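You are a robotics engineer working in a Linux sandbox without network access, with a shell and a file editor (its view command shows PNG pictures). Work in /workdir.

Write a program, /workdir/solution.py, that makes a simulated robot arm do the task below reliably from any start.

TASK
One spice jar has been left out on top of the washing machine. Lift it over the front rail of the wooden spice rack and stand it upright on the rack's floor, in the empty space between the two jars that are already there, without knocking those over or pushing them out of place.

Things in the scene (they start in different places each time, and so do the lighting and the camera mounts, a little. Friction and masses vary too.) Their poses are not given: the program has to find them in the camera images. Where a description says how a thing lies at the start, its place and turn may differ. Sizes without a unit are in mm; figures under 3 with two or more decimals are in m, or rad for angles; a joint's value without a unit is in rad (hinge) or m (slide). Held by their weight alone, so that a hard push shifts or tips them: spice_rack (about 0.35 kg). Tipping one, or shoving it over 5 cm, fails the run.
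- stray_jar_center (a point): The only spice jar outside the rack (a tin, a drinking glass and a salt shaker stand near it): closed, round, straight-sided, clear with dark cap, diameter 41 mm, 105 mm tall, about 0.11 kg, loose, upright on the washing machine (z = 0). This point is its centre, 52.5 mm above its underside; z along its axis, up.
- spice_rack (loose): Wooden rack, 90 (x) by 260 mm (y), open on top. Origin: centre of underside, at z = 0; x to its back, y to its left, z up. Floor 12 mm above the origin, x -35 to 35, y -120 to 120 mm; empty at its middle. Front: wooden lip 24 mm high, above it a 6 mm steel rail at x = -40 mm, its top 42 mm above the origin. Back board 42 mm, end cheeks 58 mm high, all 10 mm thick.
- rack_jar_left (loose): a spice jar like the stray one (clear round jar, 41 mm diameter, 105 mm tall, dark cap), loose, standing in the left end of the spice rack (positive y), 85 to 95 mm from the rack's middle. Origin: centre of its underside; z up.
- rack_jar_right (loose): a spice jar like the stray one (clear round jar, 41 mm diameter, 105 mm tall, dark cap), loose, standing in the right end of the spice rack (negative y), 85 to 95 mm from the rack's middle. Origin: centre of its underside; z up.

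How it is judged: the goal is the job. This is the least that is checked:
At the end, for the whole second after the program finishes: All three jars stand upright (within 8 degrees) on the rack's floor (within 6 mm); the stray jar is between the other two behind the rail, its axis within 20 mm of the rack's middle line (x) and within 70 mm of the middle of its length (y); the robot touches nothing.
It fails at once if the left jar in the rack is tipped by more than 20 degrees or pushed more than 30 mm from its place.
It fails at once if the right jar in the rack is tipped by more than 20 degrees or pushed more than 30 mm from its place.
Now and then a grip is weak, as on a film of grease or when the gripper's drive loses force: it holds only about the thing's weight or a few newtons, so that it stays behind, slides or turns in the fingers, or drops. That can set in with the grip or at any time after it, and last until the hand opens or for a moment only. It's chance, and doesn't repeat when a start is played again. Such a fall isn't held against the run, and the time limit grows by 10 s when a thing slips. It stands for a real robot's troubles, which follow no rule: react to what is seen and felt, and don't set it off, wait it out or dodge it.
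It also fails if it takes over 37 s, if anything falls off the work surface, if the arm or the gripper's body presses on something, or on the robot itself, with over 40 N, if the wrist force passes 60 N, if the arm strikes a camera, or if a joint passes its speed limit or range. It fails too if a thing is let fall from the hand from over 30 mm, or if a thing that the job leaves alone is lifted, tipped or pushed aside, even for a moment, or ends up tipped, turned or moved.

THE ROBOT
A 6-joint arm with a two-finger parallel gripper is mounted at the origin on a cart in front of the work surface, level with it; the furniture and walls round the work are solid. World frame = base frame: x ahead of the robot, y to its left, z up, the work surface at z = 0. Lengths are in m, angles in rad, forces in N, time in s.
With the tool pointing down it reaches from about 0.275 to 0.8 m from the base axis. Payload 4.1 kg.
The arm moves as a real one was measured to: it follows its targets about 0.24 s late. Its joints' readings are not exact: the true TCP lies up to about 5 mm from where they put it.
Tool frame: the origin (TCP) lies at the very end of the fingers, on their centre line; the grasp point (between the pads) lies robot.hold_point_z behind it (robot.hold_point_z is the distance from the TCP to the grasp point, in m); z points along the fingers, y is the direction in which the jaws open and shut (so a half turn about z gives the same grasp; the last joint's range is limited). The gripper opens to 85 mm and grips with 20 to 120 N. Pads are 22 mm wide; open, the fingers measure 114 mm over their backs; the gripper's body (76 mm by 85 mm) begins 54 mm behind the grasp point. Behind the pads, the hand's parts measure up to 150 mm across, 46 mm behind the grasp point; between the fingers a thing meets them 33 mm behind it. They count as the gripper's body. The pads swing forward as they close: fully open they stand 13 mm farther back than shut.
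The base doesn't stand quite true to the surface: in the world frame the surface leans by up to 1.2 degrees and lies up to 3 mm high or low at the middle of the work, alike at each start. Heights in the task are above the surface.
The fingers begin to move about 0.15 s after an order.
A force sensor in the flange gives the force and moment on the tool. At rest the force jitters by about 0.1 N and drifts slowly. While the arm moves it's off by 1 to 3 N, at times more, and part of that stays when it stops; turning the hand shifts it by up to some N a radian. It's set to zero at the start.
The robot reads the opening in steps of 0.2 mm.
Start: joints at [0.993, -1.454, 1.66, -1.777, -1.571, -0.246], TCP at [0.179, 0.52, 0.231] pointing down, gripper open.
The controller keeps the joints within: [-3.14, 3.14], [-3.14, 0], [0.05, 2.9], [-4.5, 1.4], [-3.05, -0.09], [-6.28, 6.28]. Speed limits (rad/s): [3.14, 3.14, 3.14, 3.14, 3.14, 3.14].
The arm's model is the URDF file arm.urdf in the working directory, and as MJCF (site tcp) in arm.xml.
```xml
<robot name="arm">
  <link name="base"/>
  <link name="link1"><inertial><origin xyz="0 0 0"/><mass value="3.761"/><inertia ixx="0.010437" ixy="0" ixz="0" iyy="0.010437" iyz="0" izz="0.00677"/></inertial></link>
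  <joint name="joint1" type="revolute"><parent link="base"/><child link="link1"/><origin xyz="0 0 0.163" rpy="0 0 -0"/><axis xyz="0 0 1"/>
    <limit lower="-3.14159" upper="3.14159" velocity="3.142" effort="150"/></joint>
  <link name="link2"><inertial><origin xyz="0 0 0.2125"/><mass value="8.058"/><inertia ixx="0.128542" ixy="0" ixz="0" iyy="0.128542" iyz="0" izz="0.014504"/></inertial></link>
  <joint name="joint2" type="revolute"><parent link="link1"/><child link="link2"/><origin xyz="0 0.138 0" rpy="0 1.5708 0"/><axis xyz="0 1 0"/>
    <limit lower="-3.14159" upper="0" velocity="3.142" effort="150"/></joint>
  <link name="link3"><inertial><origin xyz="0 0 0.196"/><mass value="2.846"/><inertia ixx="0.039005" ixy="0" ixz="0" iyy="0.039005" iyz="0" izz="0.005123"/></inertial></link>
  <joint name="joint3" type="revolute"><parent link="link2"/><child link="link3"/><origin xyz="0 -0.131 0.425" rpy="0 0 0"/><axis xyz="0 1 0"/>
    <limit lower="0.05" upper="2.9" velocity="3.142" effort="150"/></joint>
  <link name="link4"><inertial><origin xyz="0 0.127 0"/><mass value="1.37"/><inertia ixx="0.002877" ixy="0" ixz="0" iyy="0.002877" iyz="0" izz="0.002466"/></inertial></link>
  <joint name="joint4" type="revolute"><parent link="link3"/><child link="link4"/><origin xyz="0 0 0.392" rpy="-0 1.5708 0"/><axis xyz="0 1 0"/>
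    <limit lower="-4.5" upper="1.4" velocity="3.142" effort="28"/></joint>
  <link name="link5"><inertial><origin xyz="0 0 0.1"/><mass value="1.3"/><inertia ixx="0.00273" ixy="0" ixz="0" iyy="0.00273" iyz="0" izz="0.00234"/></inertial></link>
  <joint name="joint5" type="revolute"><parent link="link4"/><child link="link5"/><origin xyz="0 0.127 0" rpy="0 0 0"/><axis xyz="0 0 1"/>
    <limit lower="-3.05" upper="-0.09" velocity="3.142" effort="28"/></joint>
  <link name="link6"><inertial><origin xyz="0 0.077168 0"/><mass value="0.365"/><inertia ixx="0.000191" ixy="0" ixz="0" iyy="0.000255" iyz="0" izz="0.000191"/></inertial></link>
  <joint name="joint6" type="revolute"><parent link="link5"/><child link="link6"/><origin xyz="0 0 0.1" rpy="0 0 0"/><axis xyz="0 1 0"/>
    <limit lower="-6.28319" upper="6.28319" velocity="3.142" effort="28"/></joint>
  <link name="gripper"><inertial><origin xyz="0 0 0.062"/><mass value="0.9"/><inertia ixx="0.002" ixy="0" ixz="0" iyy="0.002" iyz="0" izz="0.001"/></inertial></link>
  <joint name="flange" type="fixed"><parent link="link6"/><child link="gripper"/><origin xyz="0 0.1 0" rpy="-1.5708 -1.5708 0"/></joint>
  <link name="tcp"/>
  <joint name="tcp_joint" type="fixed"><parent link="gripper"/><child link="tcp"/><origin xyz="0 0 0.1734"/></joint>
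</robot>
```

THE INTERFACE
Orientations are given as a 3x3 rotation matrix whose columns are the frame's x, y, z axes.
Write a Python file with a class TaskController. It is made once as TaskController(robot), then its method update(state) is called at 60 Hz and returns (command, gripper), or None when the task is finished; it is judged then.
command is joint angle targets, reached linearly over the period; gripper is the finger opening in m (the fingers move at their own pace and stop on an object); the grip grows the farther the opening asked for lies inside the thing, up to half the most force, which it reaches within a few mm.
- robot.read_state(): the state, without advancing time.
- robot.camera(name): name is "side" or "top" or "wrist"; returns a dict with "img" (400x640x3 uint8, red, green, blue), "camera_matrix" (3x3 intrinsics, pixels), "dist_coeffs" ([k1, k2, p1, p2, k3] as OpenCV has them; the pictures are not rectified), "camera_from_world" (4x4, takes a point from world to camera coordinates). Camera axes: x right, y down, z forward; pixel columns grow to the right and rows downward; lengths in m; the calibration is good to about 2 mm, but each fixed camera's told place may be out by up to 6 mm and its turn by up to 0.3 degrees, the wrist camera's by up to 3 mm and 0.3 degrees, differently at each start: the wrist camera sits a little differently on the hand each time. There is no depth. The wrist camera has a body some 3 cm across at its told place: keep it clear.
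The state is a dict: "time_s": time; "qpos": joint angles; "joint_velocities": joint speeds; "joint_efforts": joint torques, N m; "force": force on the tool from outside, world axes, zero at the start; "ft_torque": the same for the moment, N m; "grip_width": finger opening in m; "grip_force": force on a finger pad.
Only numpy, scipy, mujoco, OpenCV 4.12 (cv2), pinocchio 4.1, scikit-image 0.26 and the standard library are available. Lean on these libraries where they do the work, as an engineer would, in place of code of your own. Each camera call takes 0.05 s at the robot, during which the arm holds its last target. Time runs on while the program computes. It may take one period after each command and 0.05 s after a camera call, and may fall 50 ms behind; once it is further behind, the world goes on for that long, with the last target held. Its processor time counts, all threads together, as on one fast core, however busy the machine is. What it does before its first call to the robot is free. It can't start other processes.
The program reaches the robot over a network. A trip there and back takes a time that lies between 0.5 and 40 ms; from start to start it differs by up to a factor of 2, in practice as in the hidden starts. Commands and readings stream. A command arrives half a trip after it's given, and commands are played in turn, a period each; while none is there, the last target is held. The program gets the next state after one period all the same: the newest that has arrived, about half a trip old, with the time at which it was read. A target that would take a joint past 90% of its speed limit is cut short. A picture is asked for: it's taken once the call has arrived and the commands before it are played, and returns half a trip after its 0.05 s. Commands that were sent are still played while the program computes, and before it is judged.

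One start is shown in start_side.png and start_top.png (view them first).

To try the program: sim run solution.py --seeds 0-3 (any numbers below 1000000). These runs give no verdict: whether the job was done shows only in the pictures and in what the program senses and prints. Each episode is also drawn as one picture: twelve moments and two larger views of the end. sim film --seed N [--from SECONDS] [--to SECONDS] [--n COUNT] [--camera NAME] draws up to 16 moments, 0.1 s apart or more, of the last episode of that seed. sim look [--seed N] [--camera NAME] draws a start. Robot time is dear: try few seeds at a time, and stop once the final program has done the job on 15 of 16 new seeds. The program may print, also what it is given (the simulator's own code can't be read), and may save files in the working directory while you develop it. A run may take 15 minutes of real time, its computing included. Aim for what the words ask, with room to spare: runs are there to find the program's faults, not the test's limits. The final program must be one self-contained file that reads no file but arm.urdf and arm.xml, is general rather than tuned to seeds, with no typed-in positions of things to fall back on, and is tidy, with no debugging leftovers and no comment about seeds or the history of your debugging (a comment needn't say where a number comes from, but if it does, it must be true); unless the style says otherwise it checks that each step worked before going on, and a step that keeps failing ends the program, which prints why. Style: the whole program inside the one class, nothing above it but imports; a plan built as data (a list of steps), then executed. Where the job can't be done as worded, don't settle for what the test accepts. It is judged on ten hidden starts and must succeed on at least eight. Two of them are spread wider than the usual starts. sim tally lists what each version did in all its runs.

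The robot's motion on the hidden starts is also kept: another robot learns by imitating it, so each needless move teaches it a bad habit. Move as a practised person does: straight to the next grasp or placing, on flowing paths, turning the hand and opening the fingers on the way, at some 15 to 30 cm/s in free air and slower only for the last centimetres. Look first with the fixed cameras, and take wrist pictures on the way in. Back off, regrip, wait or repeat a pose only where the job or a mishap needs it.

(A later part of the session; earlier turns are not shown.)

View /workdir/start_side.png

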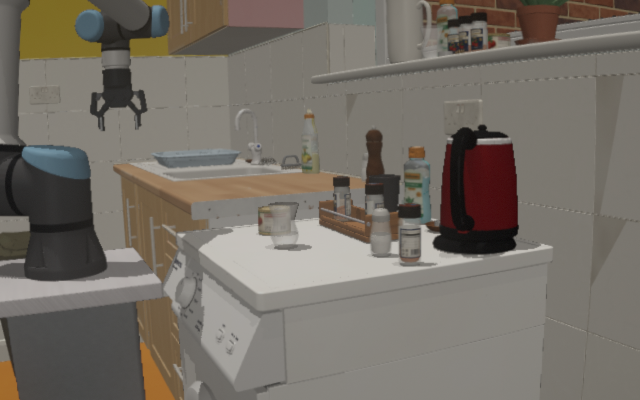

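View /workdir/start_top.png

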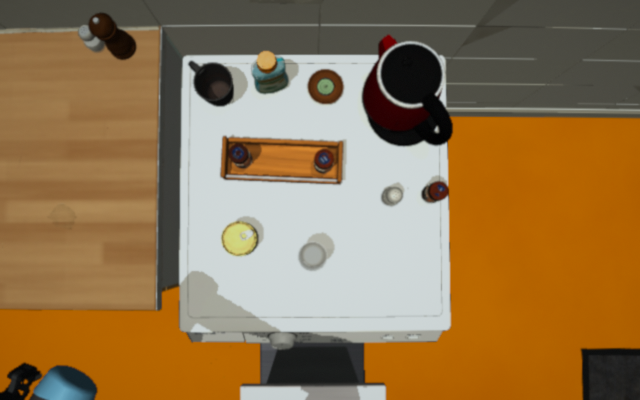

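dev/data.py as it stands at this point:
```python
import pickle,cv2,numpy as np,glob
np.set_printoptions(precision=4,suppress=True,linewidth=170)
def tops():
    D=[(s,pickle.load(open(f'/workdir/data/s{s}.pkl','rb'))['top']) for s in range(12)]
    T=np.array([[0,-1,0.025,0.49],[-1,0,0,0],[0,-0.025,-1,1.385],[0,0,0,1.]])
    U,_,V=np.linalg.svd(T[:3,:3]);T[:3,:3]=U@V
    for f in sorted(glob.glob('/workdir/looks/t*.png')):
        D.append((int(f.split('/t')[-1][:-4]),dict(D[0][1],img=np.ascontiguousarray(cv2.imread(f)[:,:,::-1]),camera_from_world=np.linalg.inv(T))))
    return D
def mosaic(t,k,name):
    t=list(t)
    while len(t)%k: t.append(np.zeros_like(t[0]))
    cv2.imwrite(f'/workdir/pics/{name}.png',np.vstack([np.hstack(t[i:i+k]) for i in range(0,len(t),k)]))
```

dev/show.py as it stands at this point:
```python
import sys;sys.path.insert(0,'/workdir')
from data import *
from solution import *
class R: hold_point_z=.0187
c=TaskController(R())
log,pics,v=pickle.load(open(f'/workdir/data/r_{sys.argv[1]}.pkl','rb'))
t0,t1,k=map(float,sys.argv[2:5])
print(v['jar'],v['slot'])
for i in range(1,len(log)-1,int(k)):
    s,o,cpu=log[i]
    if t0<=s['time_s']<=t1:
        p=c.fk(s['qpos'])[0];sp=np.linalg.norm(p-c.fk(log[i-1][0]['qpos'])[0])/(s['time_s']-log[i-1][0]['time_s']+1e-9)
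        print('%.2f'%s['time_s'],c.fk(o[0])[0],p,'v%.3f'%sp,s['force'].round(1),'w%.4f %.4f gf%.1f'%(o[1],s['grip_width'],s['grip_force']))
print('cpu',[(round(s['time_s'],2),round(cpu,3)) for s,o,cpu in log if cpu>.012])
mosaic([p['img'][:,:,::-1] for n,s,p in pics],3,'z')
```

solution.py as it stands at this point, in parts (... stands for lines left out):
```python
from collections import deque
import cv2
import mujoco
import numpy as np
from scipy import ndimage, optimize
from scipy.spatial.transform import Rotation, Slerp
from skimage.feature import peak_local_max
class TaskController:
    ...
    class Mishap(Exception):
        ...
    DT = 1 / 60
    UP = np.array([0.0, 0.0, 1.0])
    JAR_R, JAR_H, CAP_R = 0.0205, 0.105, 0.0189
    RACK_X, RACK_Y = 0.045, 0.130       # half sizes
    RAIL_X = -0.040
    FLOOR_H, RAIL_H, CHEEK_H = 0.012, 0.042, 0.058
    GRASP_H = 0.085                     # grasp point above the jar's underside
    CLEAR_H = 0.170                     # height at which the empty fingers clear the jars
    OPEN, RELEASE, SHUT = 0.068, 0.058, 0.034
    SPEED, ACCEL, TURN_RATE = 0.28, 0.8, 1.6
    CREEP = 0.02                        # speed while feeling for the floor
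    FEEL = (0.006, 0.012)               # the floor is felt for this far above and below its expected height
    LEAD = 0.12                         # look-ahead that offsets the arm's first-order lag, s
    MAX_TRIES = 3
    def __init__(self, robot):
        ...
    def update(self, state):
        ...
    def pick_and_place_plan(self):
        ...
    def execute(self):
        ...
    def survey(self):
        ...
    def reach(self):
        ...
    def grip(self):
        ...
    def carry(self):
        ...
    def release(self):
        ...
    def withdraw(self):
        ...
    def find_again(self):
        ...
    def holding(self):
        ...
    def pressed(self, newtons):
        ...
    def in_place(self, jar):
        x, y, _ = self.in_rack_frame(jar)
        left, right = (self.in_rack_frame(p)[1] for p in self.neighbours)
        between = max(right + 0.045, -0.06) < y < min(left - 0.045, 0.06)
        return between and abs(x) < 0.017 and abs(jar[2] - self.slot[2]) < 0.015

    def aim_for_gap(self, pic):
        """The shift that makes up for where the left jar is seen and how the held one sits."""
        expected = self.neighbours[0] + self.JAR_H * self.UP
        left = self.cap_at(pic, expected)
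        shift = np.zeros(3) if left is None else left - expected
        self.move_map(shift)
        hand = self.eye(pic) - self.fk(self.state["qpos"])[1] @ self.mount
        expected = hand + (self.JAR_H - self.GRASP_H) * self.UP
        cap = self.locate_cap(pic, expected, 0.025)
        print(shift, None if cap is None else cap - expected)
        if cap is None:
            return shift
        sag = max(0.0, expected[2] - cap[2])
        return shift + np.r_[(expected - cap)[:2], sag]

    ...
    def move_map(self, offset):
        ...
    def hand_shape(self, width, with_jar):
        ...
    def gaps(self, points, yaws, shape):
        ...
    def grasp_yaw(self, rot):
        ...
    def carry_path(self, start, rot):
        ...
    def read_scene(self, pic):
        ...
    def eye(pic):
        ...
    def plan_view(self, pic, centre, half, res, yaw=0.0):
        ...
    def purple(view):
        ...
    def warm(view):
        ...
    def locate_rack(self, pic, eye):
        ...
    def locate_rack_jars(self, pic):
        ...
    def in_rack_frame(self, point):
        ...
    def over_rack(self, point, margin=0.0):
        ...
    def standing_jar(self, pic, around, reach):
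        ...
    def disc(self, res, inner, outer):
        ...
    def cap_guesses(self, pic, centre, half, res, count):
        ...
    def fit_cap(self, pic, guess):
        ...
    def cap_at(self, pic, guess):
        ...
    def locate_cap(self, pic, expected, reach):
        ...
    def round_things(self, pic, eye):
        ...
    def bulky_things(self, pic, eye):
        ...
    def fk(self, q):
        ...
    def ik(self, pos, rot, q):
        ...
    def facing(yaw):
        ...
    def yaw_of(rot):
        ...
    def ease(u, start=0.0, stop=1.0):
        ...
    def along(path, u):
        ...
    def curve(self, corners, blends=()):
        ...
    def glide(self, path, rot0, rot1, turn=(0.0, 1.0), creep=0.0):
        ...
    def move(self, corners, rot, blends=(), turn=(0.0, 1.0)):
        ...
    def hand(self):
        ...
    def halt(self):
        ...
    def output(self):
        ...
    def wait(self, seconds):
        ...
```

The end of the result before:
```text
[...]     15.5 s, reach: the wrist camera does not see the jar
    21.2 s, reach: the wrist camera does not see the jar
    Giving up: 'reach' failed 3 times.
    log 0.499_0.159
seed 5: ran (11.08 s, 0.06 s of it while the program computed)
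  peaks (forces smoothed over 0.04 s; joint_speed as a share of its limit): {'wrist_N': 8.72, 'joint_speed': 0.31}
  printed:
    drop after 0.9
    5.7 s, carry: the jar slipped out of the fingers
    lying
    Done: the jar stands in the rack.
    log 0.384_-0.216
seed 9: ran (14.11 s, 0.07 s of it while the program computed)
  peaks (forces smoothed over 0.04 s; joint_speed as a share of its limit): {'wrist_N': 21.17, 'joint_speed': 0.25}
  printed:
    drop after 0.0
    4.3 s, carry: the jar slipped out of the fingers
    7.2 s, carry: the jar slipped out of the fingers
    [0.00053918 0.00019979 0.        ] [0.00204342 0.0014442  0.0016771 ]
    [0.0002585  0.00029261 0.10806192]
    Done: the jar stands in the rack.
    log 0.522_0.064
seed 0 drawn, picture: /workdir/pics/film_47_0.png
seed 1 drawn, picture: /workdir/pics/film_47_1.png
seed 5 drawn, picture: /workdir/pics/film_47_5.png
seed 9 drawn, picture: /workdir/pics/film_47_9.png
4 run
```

```bash
cd /workdir; python3 - <<'E'
import sys;sys.path.insert(0,'/workdir/dev')
from data import *
out=[]
for k in ('0.442_-0.225','0.499_0.159','0.384_-0.216'):
    log,pics,v=pickle.load(open(f'data/r_{k}.pkl','rb'))
    pickle.dump((log,pics,v),open(f'data/lie_{k}.pkl','wb'))
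    print([(n,round(s['time_s'],1)) for n,s,p in pics])
    out.append([p for n,s,p in pics if n=='wrist'][3]['img'][:,:,::-1])
    out.append(cv2.resize([p for n,s,p in pics if n=='top'][1]['img'][60:300,120:504,::-1],(640,400)))
    out.append([p for n,s,p in pics if n=='side'][0]['img'][:,:,::-1])
mosaic(out,3,'z')
E
python3 dev/show.py 0.522_0.064 3.3 5.5 4 | head -40;  sim tally | tail -20
```

```bash
cd /workdir; python3 - <<'E'
import sys;sys.path.insert(0,'/workdir/dev')
from data import *
out=[]
for k in ('0.442_-0.225','0.499_0.159','0.384_-0.216'):
    log,pics,v=pickle.load(open(f'data/lie_{k}.pkl','rb'))
    out.append([p for n,s,p in pics if n=='wrist'][2]['img'][:,:,::-1])
    out.append(cv2.resize([p for n,s,p in pics if n=='top'][1]['img'][60:300,120:504,::-1],(640,400)))
    out.append([p for n,s,p in pics if n=='side'][0]['img'][:,:,::-1])
mosaic(out,3,'z2')
E
```

View /workdir/pics/z2.png

```text
[('wrist', 0.0), ('top', 0.0), ('wrist', 3.3), ('wrist', 6.1), ('wrist', 6.7), ('wrist', 6.8), ('wrist', 6.9), ('wrist', 7.0), ('wrist', 7.7), ('top', 11.1), ('side', 11.1)]
[('wrist', 0.0), ('top', 0.0), ('wrist', 2.2), ('wrist', 4.9), ('top', 7.7), ('side', 7.7), ('wrist', 9.7), ('wrist', 9.8), ('wrist', 9.8), ('wrist', 10.9), ('top', 13.3), ('side', 13.3), ('wrist', 15.4), ('wrist', 15.4), ('wrist', 15.5), ('wrist', 16.6), ('top', 19.0), ('side', 19.0), ('wrist', 21.0), ('wrist', 21.1), ('wrist', 21.2)]
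[('wrist', 0.0), ('top', 0.0), ('wrist', 3.2), ('wrist', 6.5), ('top', 9.7), ('side', 9.7)]
[0.5205 0.0662 0.    ] [0.6255 0.043  0.012 ]
3.33 [0.5173 0.0656 0.085 ] [0.5173 0.0656 0.0865] v0.014 [ 0.1 -0.4 -0.1] w0.0340 0.0674 gf0.0
3.40 [0.5173 0.0656 0.085 ] [0.5173 0.0656 0.0859] v0.008 [ 0.1 -0.6 -0.3] w0.0340 0.0587 gf0.0
3.47 [0.5173 0.0656 0.085 ] [0.5173 0.0656 0.0855] v0.005 [-0.3 -0.5 -0.6] w0.0340 0.0487 gf0.0
3.53 [0.5173 0.0656 0.085 ] [0.5174 0.0656 0.0854] v0.008 [-2.3  0.6 13. ] w0.0340 0.0395 gf59.8
3.60 [0.5173 0.0656 0.0876] [0.5176 0.0656 0.0856] v0.001 [-0.9  0.2  7.9] w0.0340 0.0395 gf60.7
3.67 [0.5172 0.0656 0.0953] [0.5175 0.0656 0.0856] v0.003 [-0.1 -0.4  4. ] w0.0340 0.0395 gf60.3
3.73 [0.517  0.0657 0.1081] [0.5173 0.0656 0.0861] v0.016 [ 0.1 -0.9 -1. ] w0.0340 0.0423 gf0.0
3.80 [0.5167 0.0657 0.1244] [0.5171 0.0656 0.0888] v0.056 [ 0.1 -0.4 -1.8] w0.0340 0.0424 gf0.0
3.87 [0.5163 0.0658 0.1442] [0.5171 0.0657 0.0946] v0.105 [-0.2 -0.6 -1.1] w0.0340 0.0424 gf0.0
3.93 [0.5188 0.0652 0.1633] [0.5171 0.0656 0.1038] v0.159 [ 0.1  0.2 -1.7] w0.0340 0.0424 gf0.0
4.00 [0.5258 0.0637 0.1733] [0.5173 0.0656 0.1166] v0.208 [ 0.3  0.3 -1.6] w0.0340 0.0424 gf0.0
4.07 [0.5345 0.0619 0.1763] [0.5184 0.0654 0.1315] v0.230 [-0.5  0.1 -0.9] w0.0340 0.0424 gf0.0
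4.13 [0.5441 0.0598 0.176 ] [0.5211 0.0649 0.1457] v0.208 [-0.5 -0.2  0.3] w0.0340 0.0424 gf0.0
4.20 [0.5561 0.0573 0.1732] [0.5256 0.0639 0.1569] v0.167 [-0.9  0.6  0.7] w0.0340 0.0424 gf0.0
4.27 [0.5723 0.0537 0.1694] [0.5316 0.0626 0.1643] v0.139 [-0.7 -0.   0.2] w0.0340 0.0424 gf0.0
4.33 [0.5926 0.0493 0.1691] [0.5397 0.0609 0.1683] v0.143 [-1.5  0.7  0.2] w0.0340 0.0378 gf0.0
4.40 [0.569  0.0545 0.17  ] [0.5504 0.0586 0.1698] v0.181 [-1.7  0.8 -0.3] w0.0680 0.0340 gf0.0
4.47 [0.569  0.0545 0.17  ] [0.5612 0.0562 0.1701] v0.127 [ 2.   0.6 -0. ] w0.0680 0.0340 gf0.0
4.53 [0.569  0.0545 0.17  ] [0.5658 0.0551 0.17  ] v0.047 [ 0.3  0.2 -0.1] w0.0680 0.0365 gf0.0
4.60 [0.569  0.0545 0.17  ] [0.5676 0.0548 0.1699] v0.019 [-0.2  0.4 -0.2] w0.0680 0.0460 gf0.0
4.67 [0.569  0.0545 0.17  ] [0.5684 0.0546 0.1699] v0.009 [-0.4  0.2 -0.3] w0.0680 0.0558 gf0.0
4.73 [0.569  0.0545 0.17  ] [0.5687 0.0546 0.17  ] v0.003 [-0.4 -0.3 -0.2] w0.0680 0.0655 gf0.0
4.80 [0.569  0.0545 0.17  ] [0.5689 0.0545 0.17  ] v0.003 [-0.3  0.1 -0. ] w0.0680 0.0680 gf0.0
4.87 [0.569  0.0545 0.17  ] [0.5689 0.0545 0.17  ] v0.001 [-0.1  0.5 -0.1] w0.0680 0.0680 gf0.0
4.93 [0.569  0.0545 0.17  ] [0.569  0.0545 0.17  ] v0.001 [-0.4  0.3 -0.2] w0.0680 0.0680 gf0.0
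5.00 [0.569  0.0545 0.17  ] [0.569  0.0545 0.17  ] v0.001 [-0.1  0.4 -0.6] w0.0680 0.0680 gf0.0
5.07 [0.569  0.0545 0.17  ] [0.569  0.0545 0.17  ] v0.001 [-0.2  0.2 -0.2] w0.0680 0.0680 gf0.0
5.13 [0.569  0.0545 0.17  ] [0.569  0.0546 0.17  ] v0.001 [-0.7  0.7  0. ] w0.0680 0.0680 gf0.0
5.27 [0.5685 0.0547 0.17  ] [0.569  0.0545 0.17  ] v0.000 [-0.4  0.5 -0.2] w0.0680 0.0680 gf0.0
5.33 [0.5651 0.0554 0.1699] [0.569  0.0545 0.17  ] v0.000 [-0.4  0.5  0.1] w0.0680 0.0680 gf0.0
5.40 [0.5564 0.0573 0.1696] [0.5688 0.0546 0.17  ] v0.006 [ 0.2  0.2 -0.4] w0.0680 0.0680 gf0.0
5.47 [0.5428 0.0602 0.168 ] [0.5675 0.0549 0.1699] v0.032 [ 0.4 -0.1 -0.7] w0.0680 0.0680 gf0.0
cpu [(0.02, 0.115), (8.29, 0.017)]
version 1, dev/cap.py: 12 runs, on seeds 0-11; peak wrist force 0 N, highest fall 0 mm, largest shift of a thing to be left alone 0 mm
version 2, dev/hover.py: 3 runs, on seeds 0,10-11; peak wrist force 1 N, highest fall 0 mm, largest shift of a thing to be left alone 0 mm
version 3, dev/logged.py: 4 runs, on seeds 0-3; peak wrist force 21 N, highest fall 0 mm, largest shift of a thing to be left alone 0 mm
version 4, dev/logged.py: 8 runs, on seeds 4-11; peak wrist force 12 N, highest fall 0 mm, largest shift of a thing to be left alone 0 mm
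version 5, dev/logged.py: 16 runs, on seeds 4-11,100,110,118,123,125,139,151,158; peak wrist force 23 N, highest fall 0 mm, largest shift of a thing to be left alone 1 mm
version 6, dev/logged.py: 4 runs, on seeds 0-1,5,9; peak wrist force 21 N, highest fall 730 mm, largest shift of a thing to be left alone 1 mm
The program as it stands hasn't run.
Traceback (most recent call last):
  File "<stdin>", line 8, in <module>
IndexError: list index out of range
```

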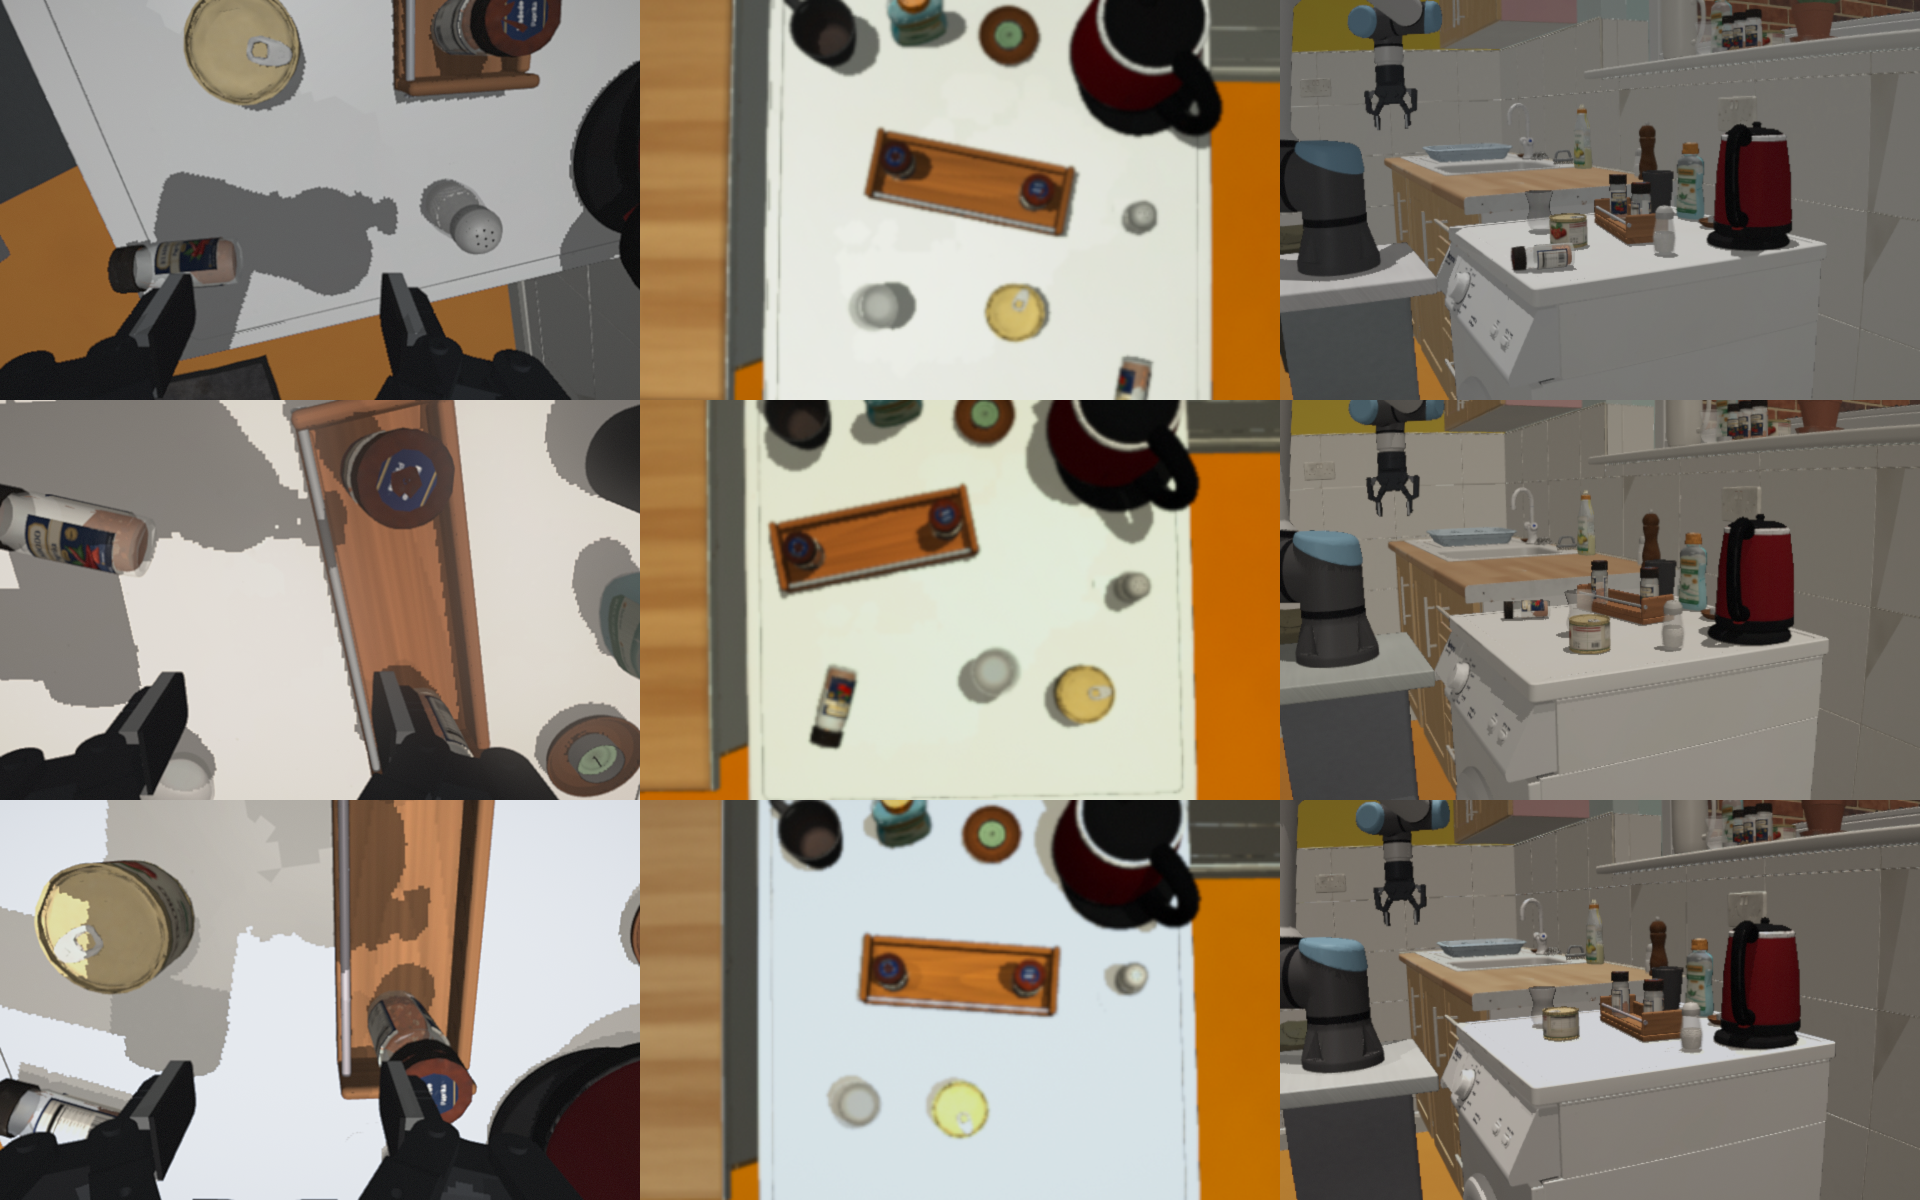

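```bash
cd /workdir; python3 dev/show.py 0.522_0.064 6.3 7.6 2; python3 - <<'E'
import sys;sys.path.insert(0,'/workdir/dev')
from data import *
from solution import *
class R: hold_point_z=.0187
c=TaskController(R())
out=[]
for k in ('0.537_-0.201','0.556_-0.162','0.510_-0.185','0.540_-0.149','0.532_-0.119','0.494_-0.142'):
    log,pics,v=pickle.load(open(f'data/r_{k}.pkl','rb'))
    out.append([p for n,s,p in pics if n=='wrist'][1]['img'][:,:,::-1])
mosaic(out,3,'z2')
E
```

View /workdir/pics/z.png

View /workdir/pics/z2.png

```text
[0.5205 0.0662 0.    ] [0.6255 0.043  0.012 ]
6.33 [0.5184 0.0659 0.085 ] [0.5181 0.0659 0.0911] v0.052 [-0.2  0.5 -0.4] w0.0340 0.0680 gf0.0
6.36 [0.5184 0.0659 0.085 ] [0.5182 0.0659 0.0898] v0.039 [-0.1  0.9 -0.4] w0.0340 0.0680 gf0.0
6.39 [0.5184 0.0659 0.085 ] [0.5182 0.0659 0.0886] v0.033 [-0.3  0.6 -0.4] w0.0340 0.0680 gf0.0
6.42 [0.5184 0.0659 0.085 ] [0.5182 0.0659 0.0877] v0.025 [0.1 0.6 0. ] w0.0340 0.0680 gf0.0
6.46 [0.5184 0.0659 0.085 ] [0.5183 0.0659 0.0871] v0.018 [ 0.4  0.3 -0.2] w0.0340 0.0680 gf0.0
6.49 [0.5184 0.0659 0.085 ] [0.5183 0.0659 0.0866] v0.014 [0.8 0.6 0.1] w0.0340 0.0674 gf0.0
6.53 [0.5184 0.0659 0.085 ] [0.5183 0.0659 0.0862] v0.011 [ 0.3  0.4 -0.1] w0.0340 0.0633 gf0.0
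6.56 [0.5184 0.0659 0.085 ] [0.5183 0.0659 0.0859] v0.009 [ 0.2  0.7 -0.4] w0.0340 0.0587 gf0.0
6.59 [0.5184 0.0659 0.085 ] [0.5183 0.0659 0.0857] v0.006 [-0.1  1.1  0.1] w0.0340 0.0537 gf0.0
6.62 [0.5184 0.0659 0.085 ] [0.5184 0.0659 0.0855] v0.005 [-0.3  0.8  0.1] w0.0340 0.0487 gf0.0
6.66 [0.5184 0.0659 0.085 ] [0.5184 0.0659 0.0854] v0.003 [-0.   0.6  0.1] w0.0340 0.0437 gf0.0
6.69 [0.5184 0.0659 0.085 ] [0.5185 0.0658 0.0854] v0.006 [-1.6  0.2 11.9] w0.0340 0.0395 gf60.0
6.72 [0.5184 0.0659 0.0862] [0.5186 0.0658 0.0856] v0.002 [-1.3  0.2  5.2] w0.0340 0.0395 gf60.8
6.76 [0.5184 0.0659 0.0876] [0.5187 0.0658 0.0856] v0.002 [-1.   0.4  7.1] w0.0340 0.0395 gf60.9
6.79 [0.5184 0.0659 0.0908] [0.5186 0.0658 0.0856] v0.001 [-1.3  0.6  7.1] w0.0340 0.0395 gf61.0
6.83 [0.5183 0.0659 0.0953] [0.5186 0.0658 0.0856] v0.002 [-0.1  0.5  3.7] w0.0340 0.0395 gf60.5
6.86 [0.5182 0.0659 0.101 ] [0.5185 0.0658 0.0857] v0.005 [-0.   0.4 -1.4] w0.0340 0.0395 gf60.3
6.89 [0.5181 0.0659 0.1081] [0.5183 0.0659 0.0861] v0.016 [-0.1  0.4 -2. ] w0.0340 0.0395 gf60.6
6.92 [0.518  0.0659 0.1158] [0.5182 0.0659 0.0871] v0.034 [ 0.1  0.1 -1.6] w0.0340 0.0395 gf60.6
6.96 [0.5178 0.0659 0.1244] [0.5182 0.0659 0.0887] v0.057 [ 0.  -0.1 -1.9] w0.0340 0.0399 gf31.5
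6.99 [0.5176 0.066  0.1339] [0.5181 0.0659 0.0912] v0.081 [-0.9  0.3 -2.2] w0.0340 0.0404 gf10.6
7.03 [0.5174 0.066  0.1442] [0.5181 0.0659 0.0945] v0.107 [ 0.1  0.2 -3.2] w0.0340 0.0406 gf6.5
7.06 [0.5178 0.0659 0.1546] [0.5181 0.0659 0.0987] v0.133 [ 0.2  0.1 -2. ] w0.0340 0.0406 gf5.7
7.09 [0.5199 0.0654 0.1633] [0.5182 0.0659 0.1038] v0.159 [ 0.2  0.3 -2. ] w0.0340 0.0406 gf4.1
7.12 [0.523  0.0648 0.1698] [0.5182 0.0659 0.1098] v0.185 [ 0.4 -0.2 -2.4] w0.0340 0.0406 gf1.6
7.16 [0.5268 0.064  0.1734] [0.5184 0.0659 0.1165] v0.209 [ 0.2 -0.3 -1.8] w0.0340 0.0399 gf3.0
7.19 [0.531  0.0631 0.1755] [0.5187 0.0657 0.1239] v0.223 [-0.1 -0.1 -1.6] w0.0340 0.0392 gf0.0
7.22 [0.5249 0.0645 0.1571] [0.5194 0.0656 0.1315] v0.229 [ 0.1  0.7 -0.9] w0.0680 0.0348 gf0.0
7.26 [0.5249 0.0645 0.1571] [0.5206 0.0654 0.1389] v0.224 [-0.9  0.2 -0.3] w0.0680 0.0340 gf0.0
7.29 [0.5249 0.0645 0.1571] [0.5221 0.0651 0.1455] v0.191 [ 0.8 -0.4  2.2] w0.0680 0.0340 gf0.0
7.33 [0.5249 0.0645 0.1571] [0.5233 0.0649 0.15  ] v0.122 [ 0.4 -0.   2. ] w0.0680 0.0340 gf0.0
7.36 [0.5249 0.0645 0.1571] [0.5238 0.0647 0.1526] v0.071 [-0.  -0.4  0.6] w0.0680 0.0340 gf0.0
7.39 [0.5249 0.0645 0.1571] [0.5241 0.0647 0.1542] v0.042 [-0.5  0.5  0.4] w0.0680 0.0365 gf0.0
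7.42 [0.5249 0.0645 0.1571] [0.5243 0.0646 0.1552] v0.025 [-0.3  0.8 -0.3] w0.0680 0.0412 gf0.0
7.46 [0.5249 0.0645 0.1571] [0.5244 0.0646 0.1558] v0.019 [-0.   0.8 -0.2] w0.0680 0.0460 gf0.0
7.49 [0.5249 0.0645 0.1571] [0.5245 0.0645 0.1562] v0.010 [-0.3  0.3 -0.5] w0.0680 0.0510 gf0.0
7.53 [0.5249 0.0645 0.1571] [0.5246 0.0645 0.1565] v0.008 [ 0.1  0.4 -0.6] w0.0680 0.0558 gf0.0
7.56 [0.5249 0.0645 0.1571] [0.5247 0.0645 0.1567] v0.004 [-0.2  0.4 -0.4] w0.0680 0.0607 gf0.0
7.59 [0.5249 0.0645 0.1571] [0.5247 0.0645 0.1568] v0.003 [-0.4  0.3 -0.4] w0.0680 0.0655 gf0.0
cpu [(0.02, 0.115), (8.29, 0.017)]
```

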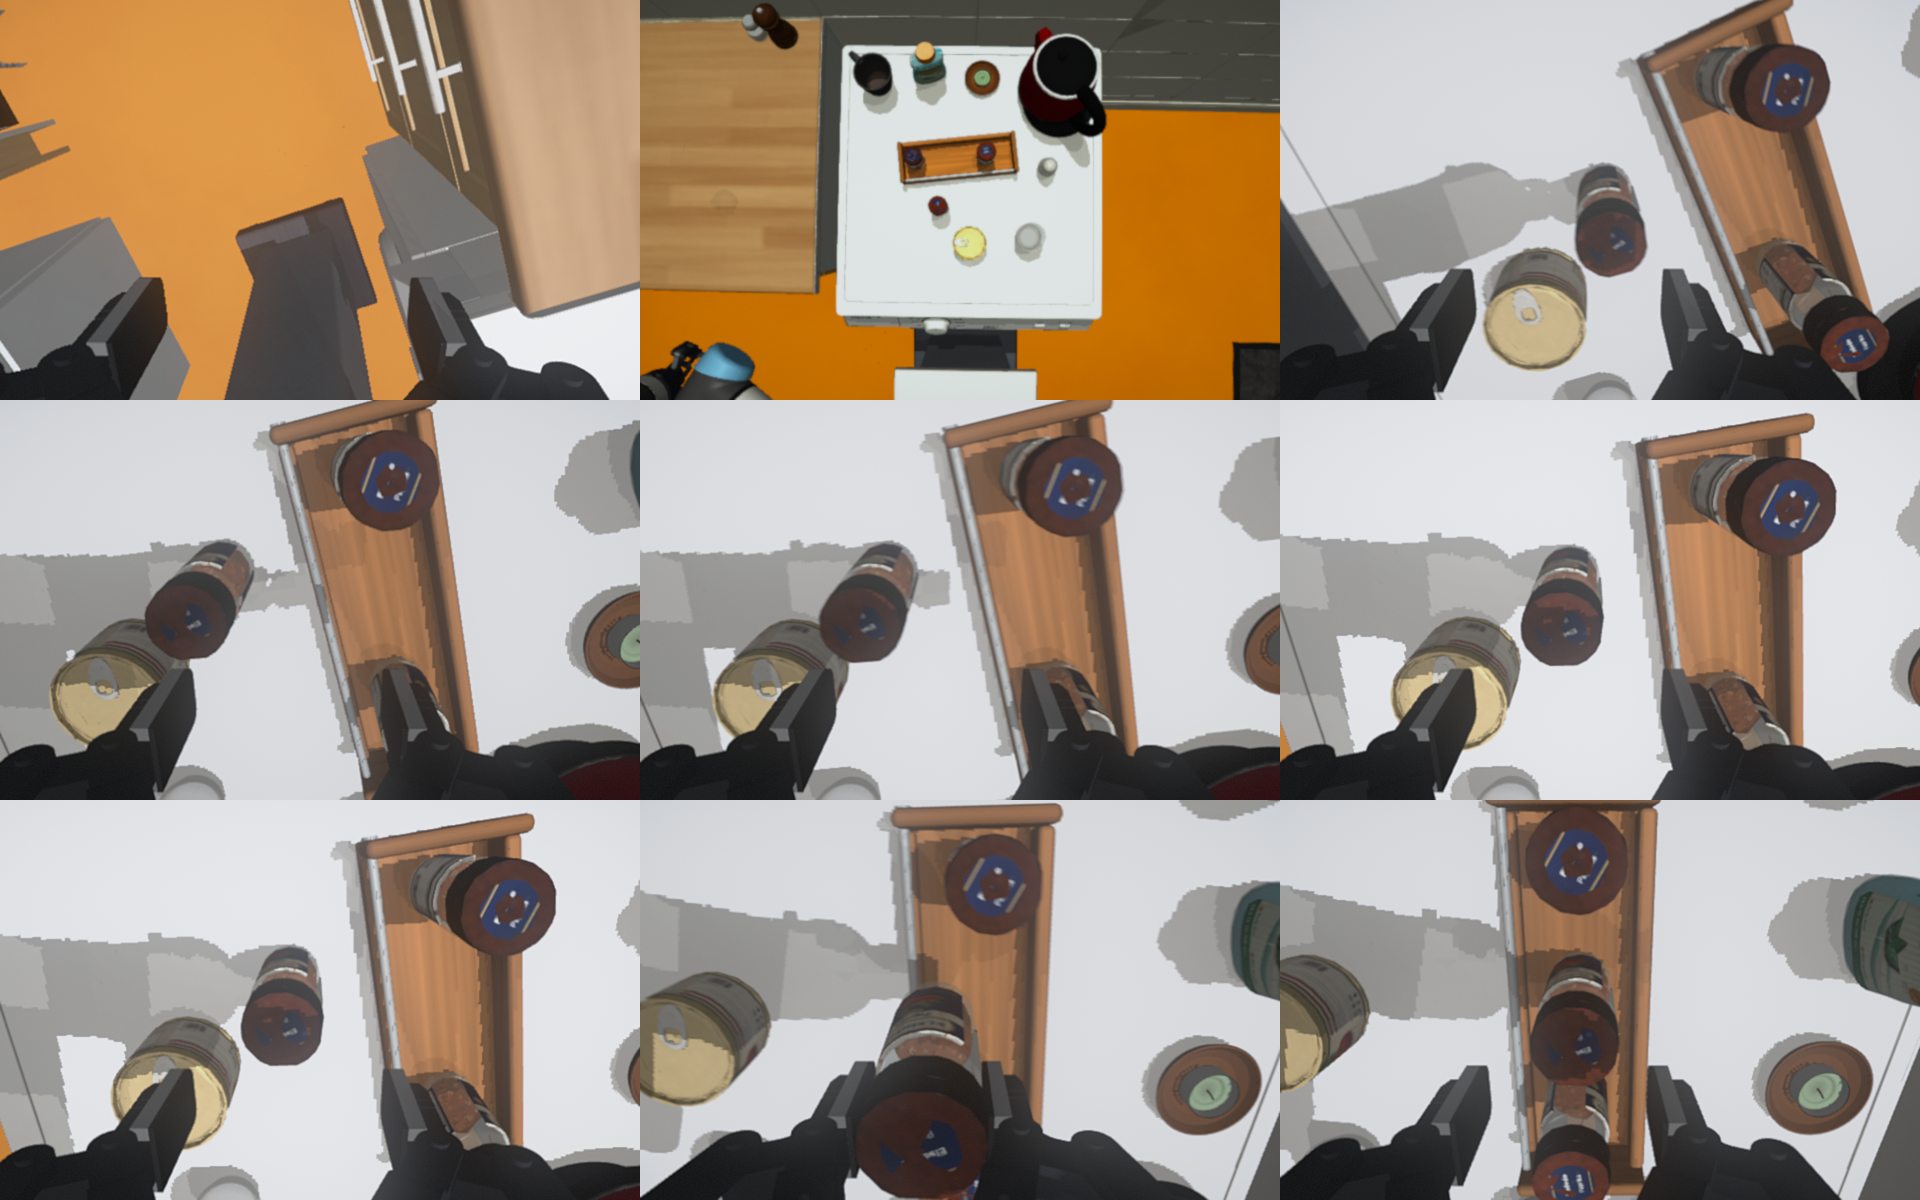

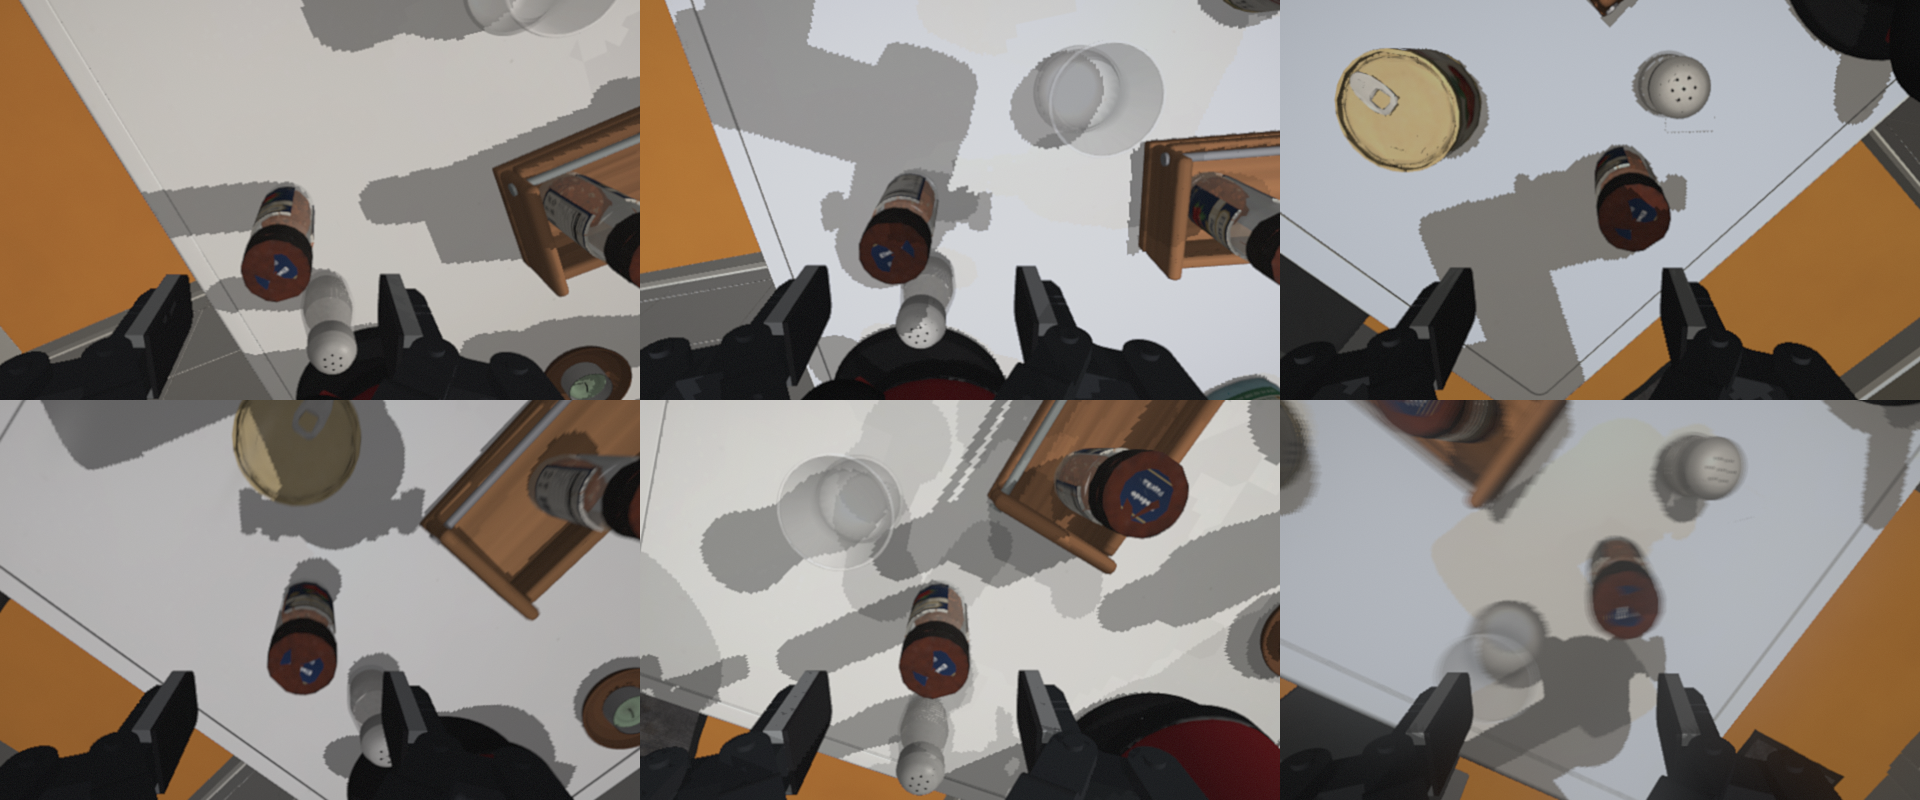

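```bash
cd /workdir; cat > dev/a5.py <<'E'
import sys;sys.path.insert(0,'/workdir')
from data import *
from solution import *
class R: hold_point_z=.0187
c=TaskController(R())
def stats(pic,g):
    fit=c.fit_cap(pic,g)
    if fit is None or abs(fit[1]/c.CAP_R-1)>.18: return None
    inl=c.dbg2
    v,_=c.plan_view(pic,fit[0],.03,.0005);v=cv2.GaussianBlur(v,(0,0),1.2)
    P=cv2.warpPolar(c.purple(v),(60,48),(60,60),60,1);G=cv2.warpPolar(v[...,1].copy(),(60,48),(60,60),60,1)
    r=int(fit[1]/.0005);i=P[:,r-10:r-3].mean(1);o=P[:,r+4:r+10].mean(1)
    return np.array([inl,fit[1]/c.CAP_R,np.percentile(i,15)/np.median(i),np.median(i),np.percentile(o,75)/np.median(i),np.percentile(G[:,r-10:r-3].mean(1),90)])
T=[];F=[]
for s,pic in tops():
    c.read_scene(pic)
    for g in c.cap_guesses(pic,np.r_[c.eye(pic)[:2],.105],.36,.002,8):
        if np.linalg.norm(c.neighbours[:,:2]-g[:2],axis=1).min()<.03: continue
        st=stats(pic,g)
        if st is None: continue
        (T if np.linalg.norm(g[:2]-c.jar[:2])<.01 else F).append(st)
T=np.array(T);print('top true',len(T),T.min(0),T.max(0),sep='\n');print('false',np.array(F))
T=[]
for f in glob.glob('data/r_*'):
    log,pics,v=pickle.load(open(f,'rb'))
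    if 'mount' not in v or glob.glob(f.replace('r_','lie_')): continue
    p=pics[2][2];g=c.cap_guesses(p,np.r_[v['jar'][:2],.105],.05,.002,1)[0];T.append(stats(p,g))
T=np.array(T);print('wrist true',len(T),T.min(0),T.max(0),sep='\n')
for f in glob.glob('data/lie_*'):
    log,pics,v=pickle.load(open(f,'rb'));print(f,v['neighbours'][:,:2].ravel())
    for n,s,p in pics[3:]:
        if n=='side':continue
        for g in c.cap_guesses(p,np.r_[c.eye(p)[:2],.105],.36 if n=='top' else .25,.002,8):
            if np.linalg.norm(v['neighbours'][:,:2]-g[:2],axis=1).min()<.03: continue
            st=stats(p,g)
            if st is not None: print(n,g,st)
E
python3 dev/a5.py
python3 - <<'E'
import sys;sys.path.insert(0,'/workdir/dev')
from data import *
from solution import *
class R: hold_point_z=.0187
c=TaskController(R());out=[]
for k,xy in (('0.442_-0.225',(.33,-.2)),('0.499_0.159',(.39,.18))):
    log,pics,v=pickle.load(open(f'data/lie_{k}.pkl','rb'))
    a,b=[c.plan_view(p,np.r_[xy,.02],.1,.0005)[0] for n,s,p in pics if n=='top'][:2]
    g=lambda a:cv2.cvtColor(np.clip(a*255,0,255).astype(np.uint8),8)
    out+=[np.clip(b[:,:,::-1]*230,0,255).astype(np.uint8),g(np.abs(a-b).max(2)*3),g(c.warm(b)*4),g(np.abs(b/(b.sum(2,keepdims=True)+.1)-a/(a.sum(2,keepdims=True)+.1)).sum(2)*6)]
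mosaic(out,4,'z')
E
```

View /workdir/pics/z.png

```text
top true
72
[ 0.9583  0.9047  0.8509  0.0368 -0.0262  0.0874]
[1.     0.9817 0.9717 0.2771 0.1975 0.4448]
false [[0.6042 1.1509 0.7238 0.0291 0.5573 0.1884]]
wrist true
15
[0.9167 0.9606 0.7626 0.0493 0.0016 0.1371]
[1.     1.0274 0.97   0.151  0.0778 0.346 ]
data/lie_0.384_-0.216.pkl [ 0.6178  0.1081  0.6058 -0.0676]
data/lie_0.442_-0.225.pkl [ 0.6359  0.1115  0.5963 -0.0641]
wrist [ 0.3892 -0.1578  0.105 ] [0.7292 0.8594 0.8746 0.0264 0.1614 0.5492]
wrist [ 0.3774 -0.1577  0.105 ] [0.6458 0.8284 0.6934 0.0267 0.0444 0.6003]
data/lie_0.499_0.159.pkl [0.6218 0.2074 0.6583 0.0281]
top [0.4532 0.1632 0.105 ] [0.6875 0.8748 0.7205 0.0425 0.0654 0.5093]
top [0.4532 0.1632 0.105 ] [0.6875 0.8646 0.6579 0.0482 0.2302 0.5079]
top [0.4532 0.1632 0.105 ] [0.6667 0.8689 0.7328 0.0431 0.3019 0.5074]
```

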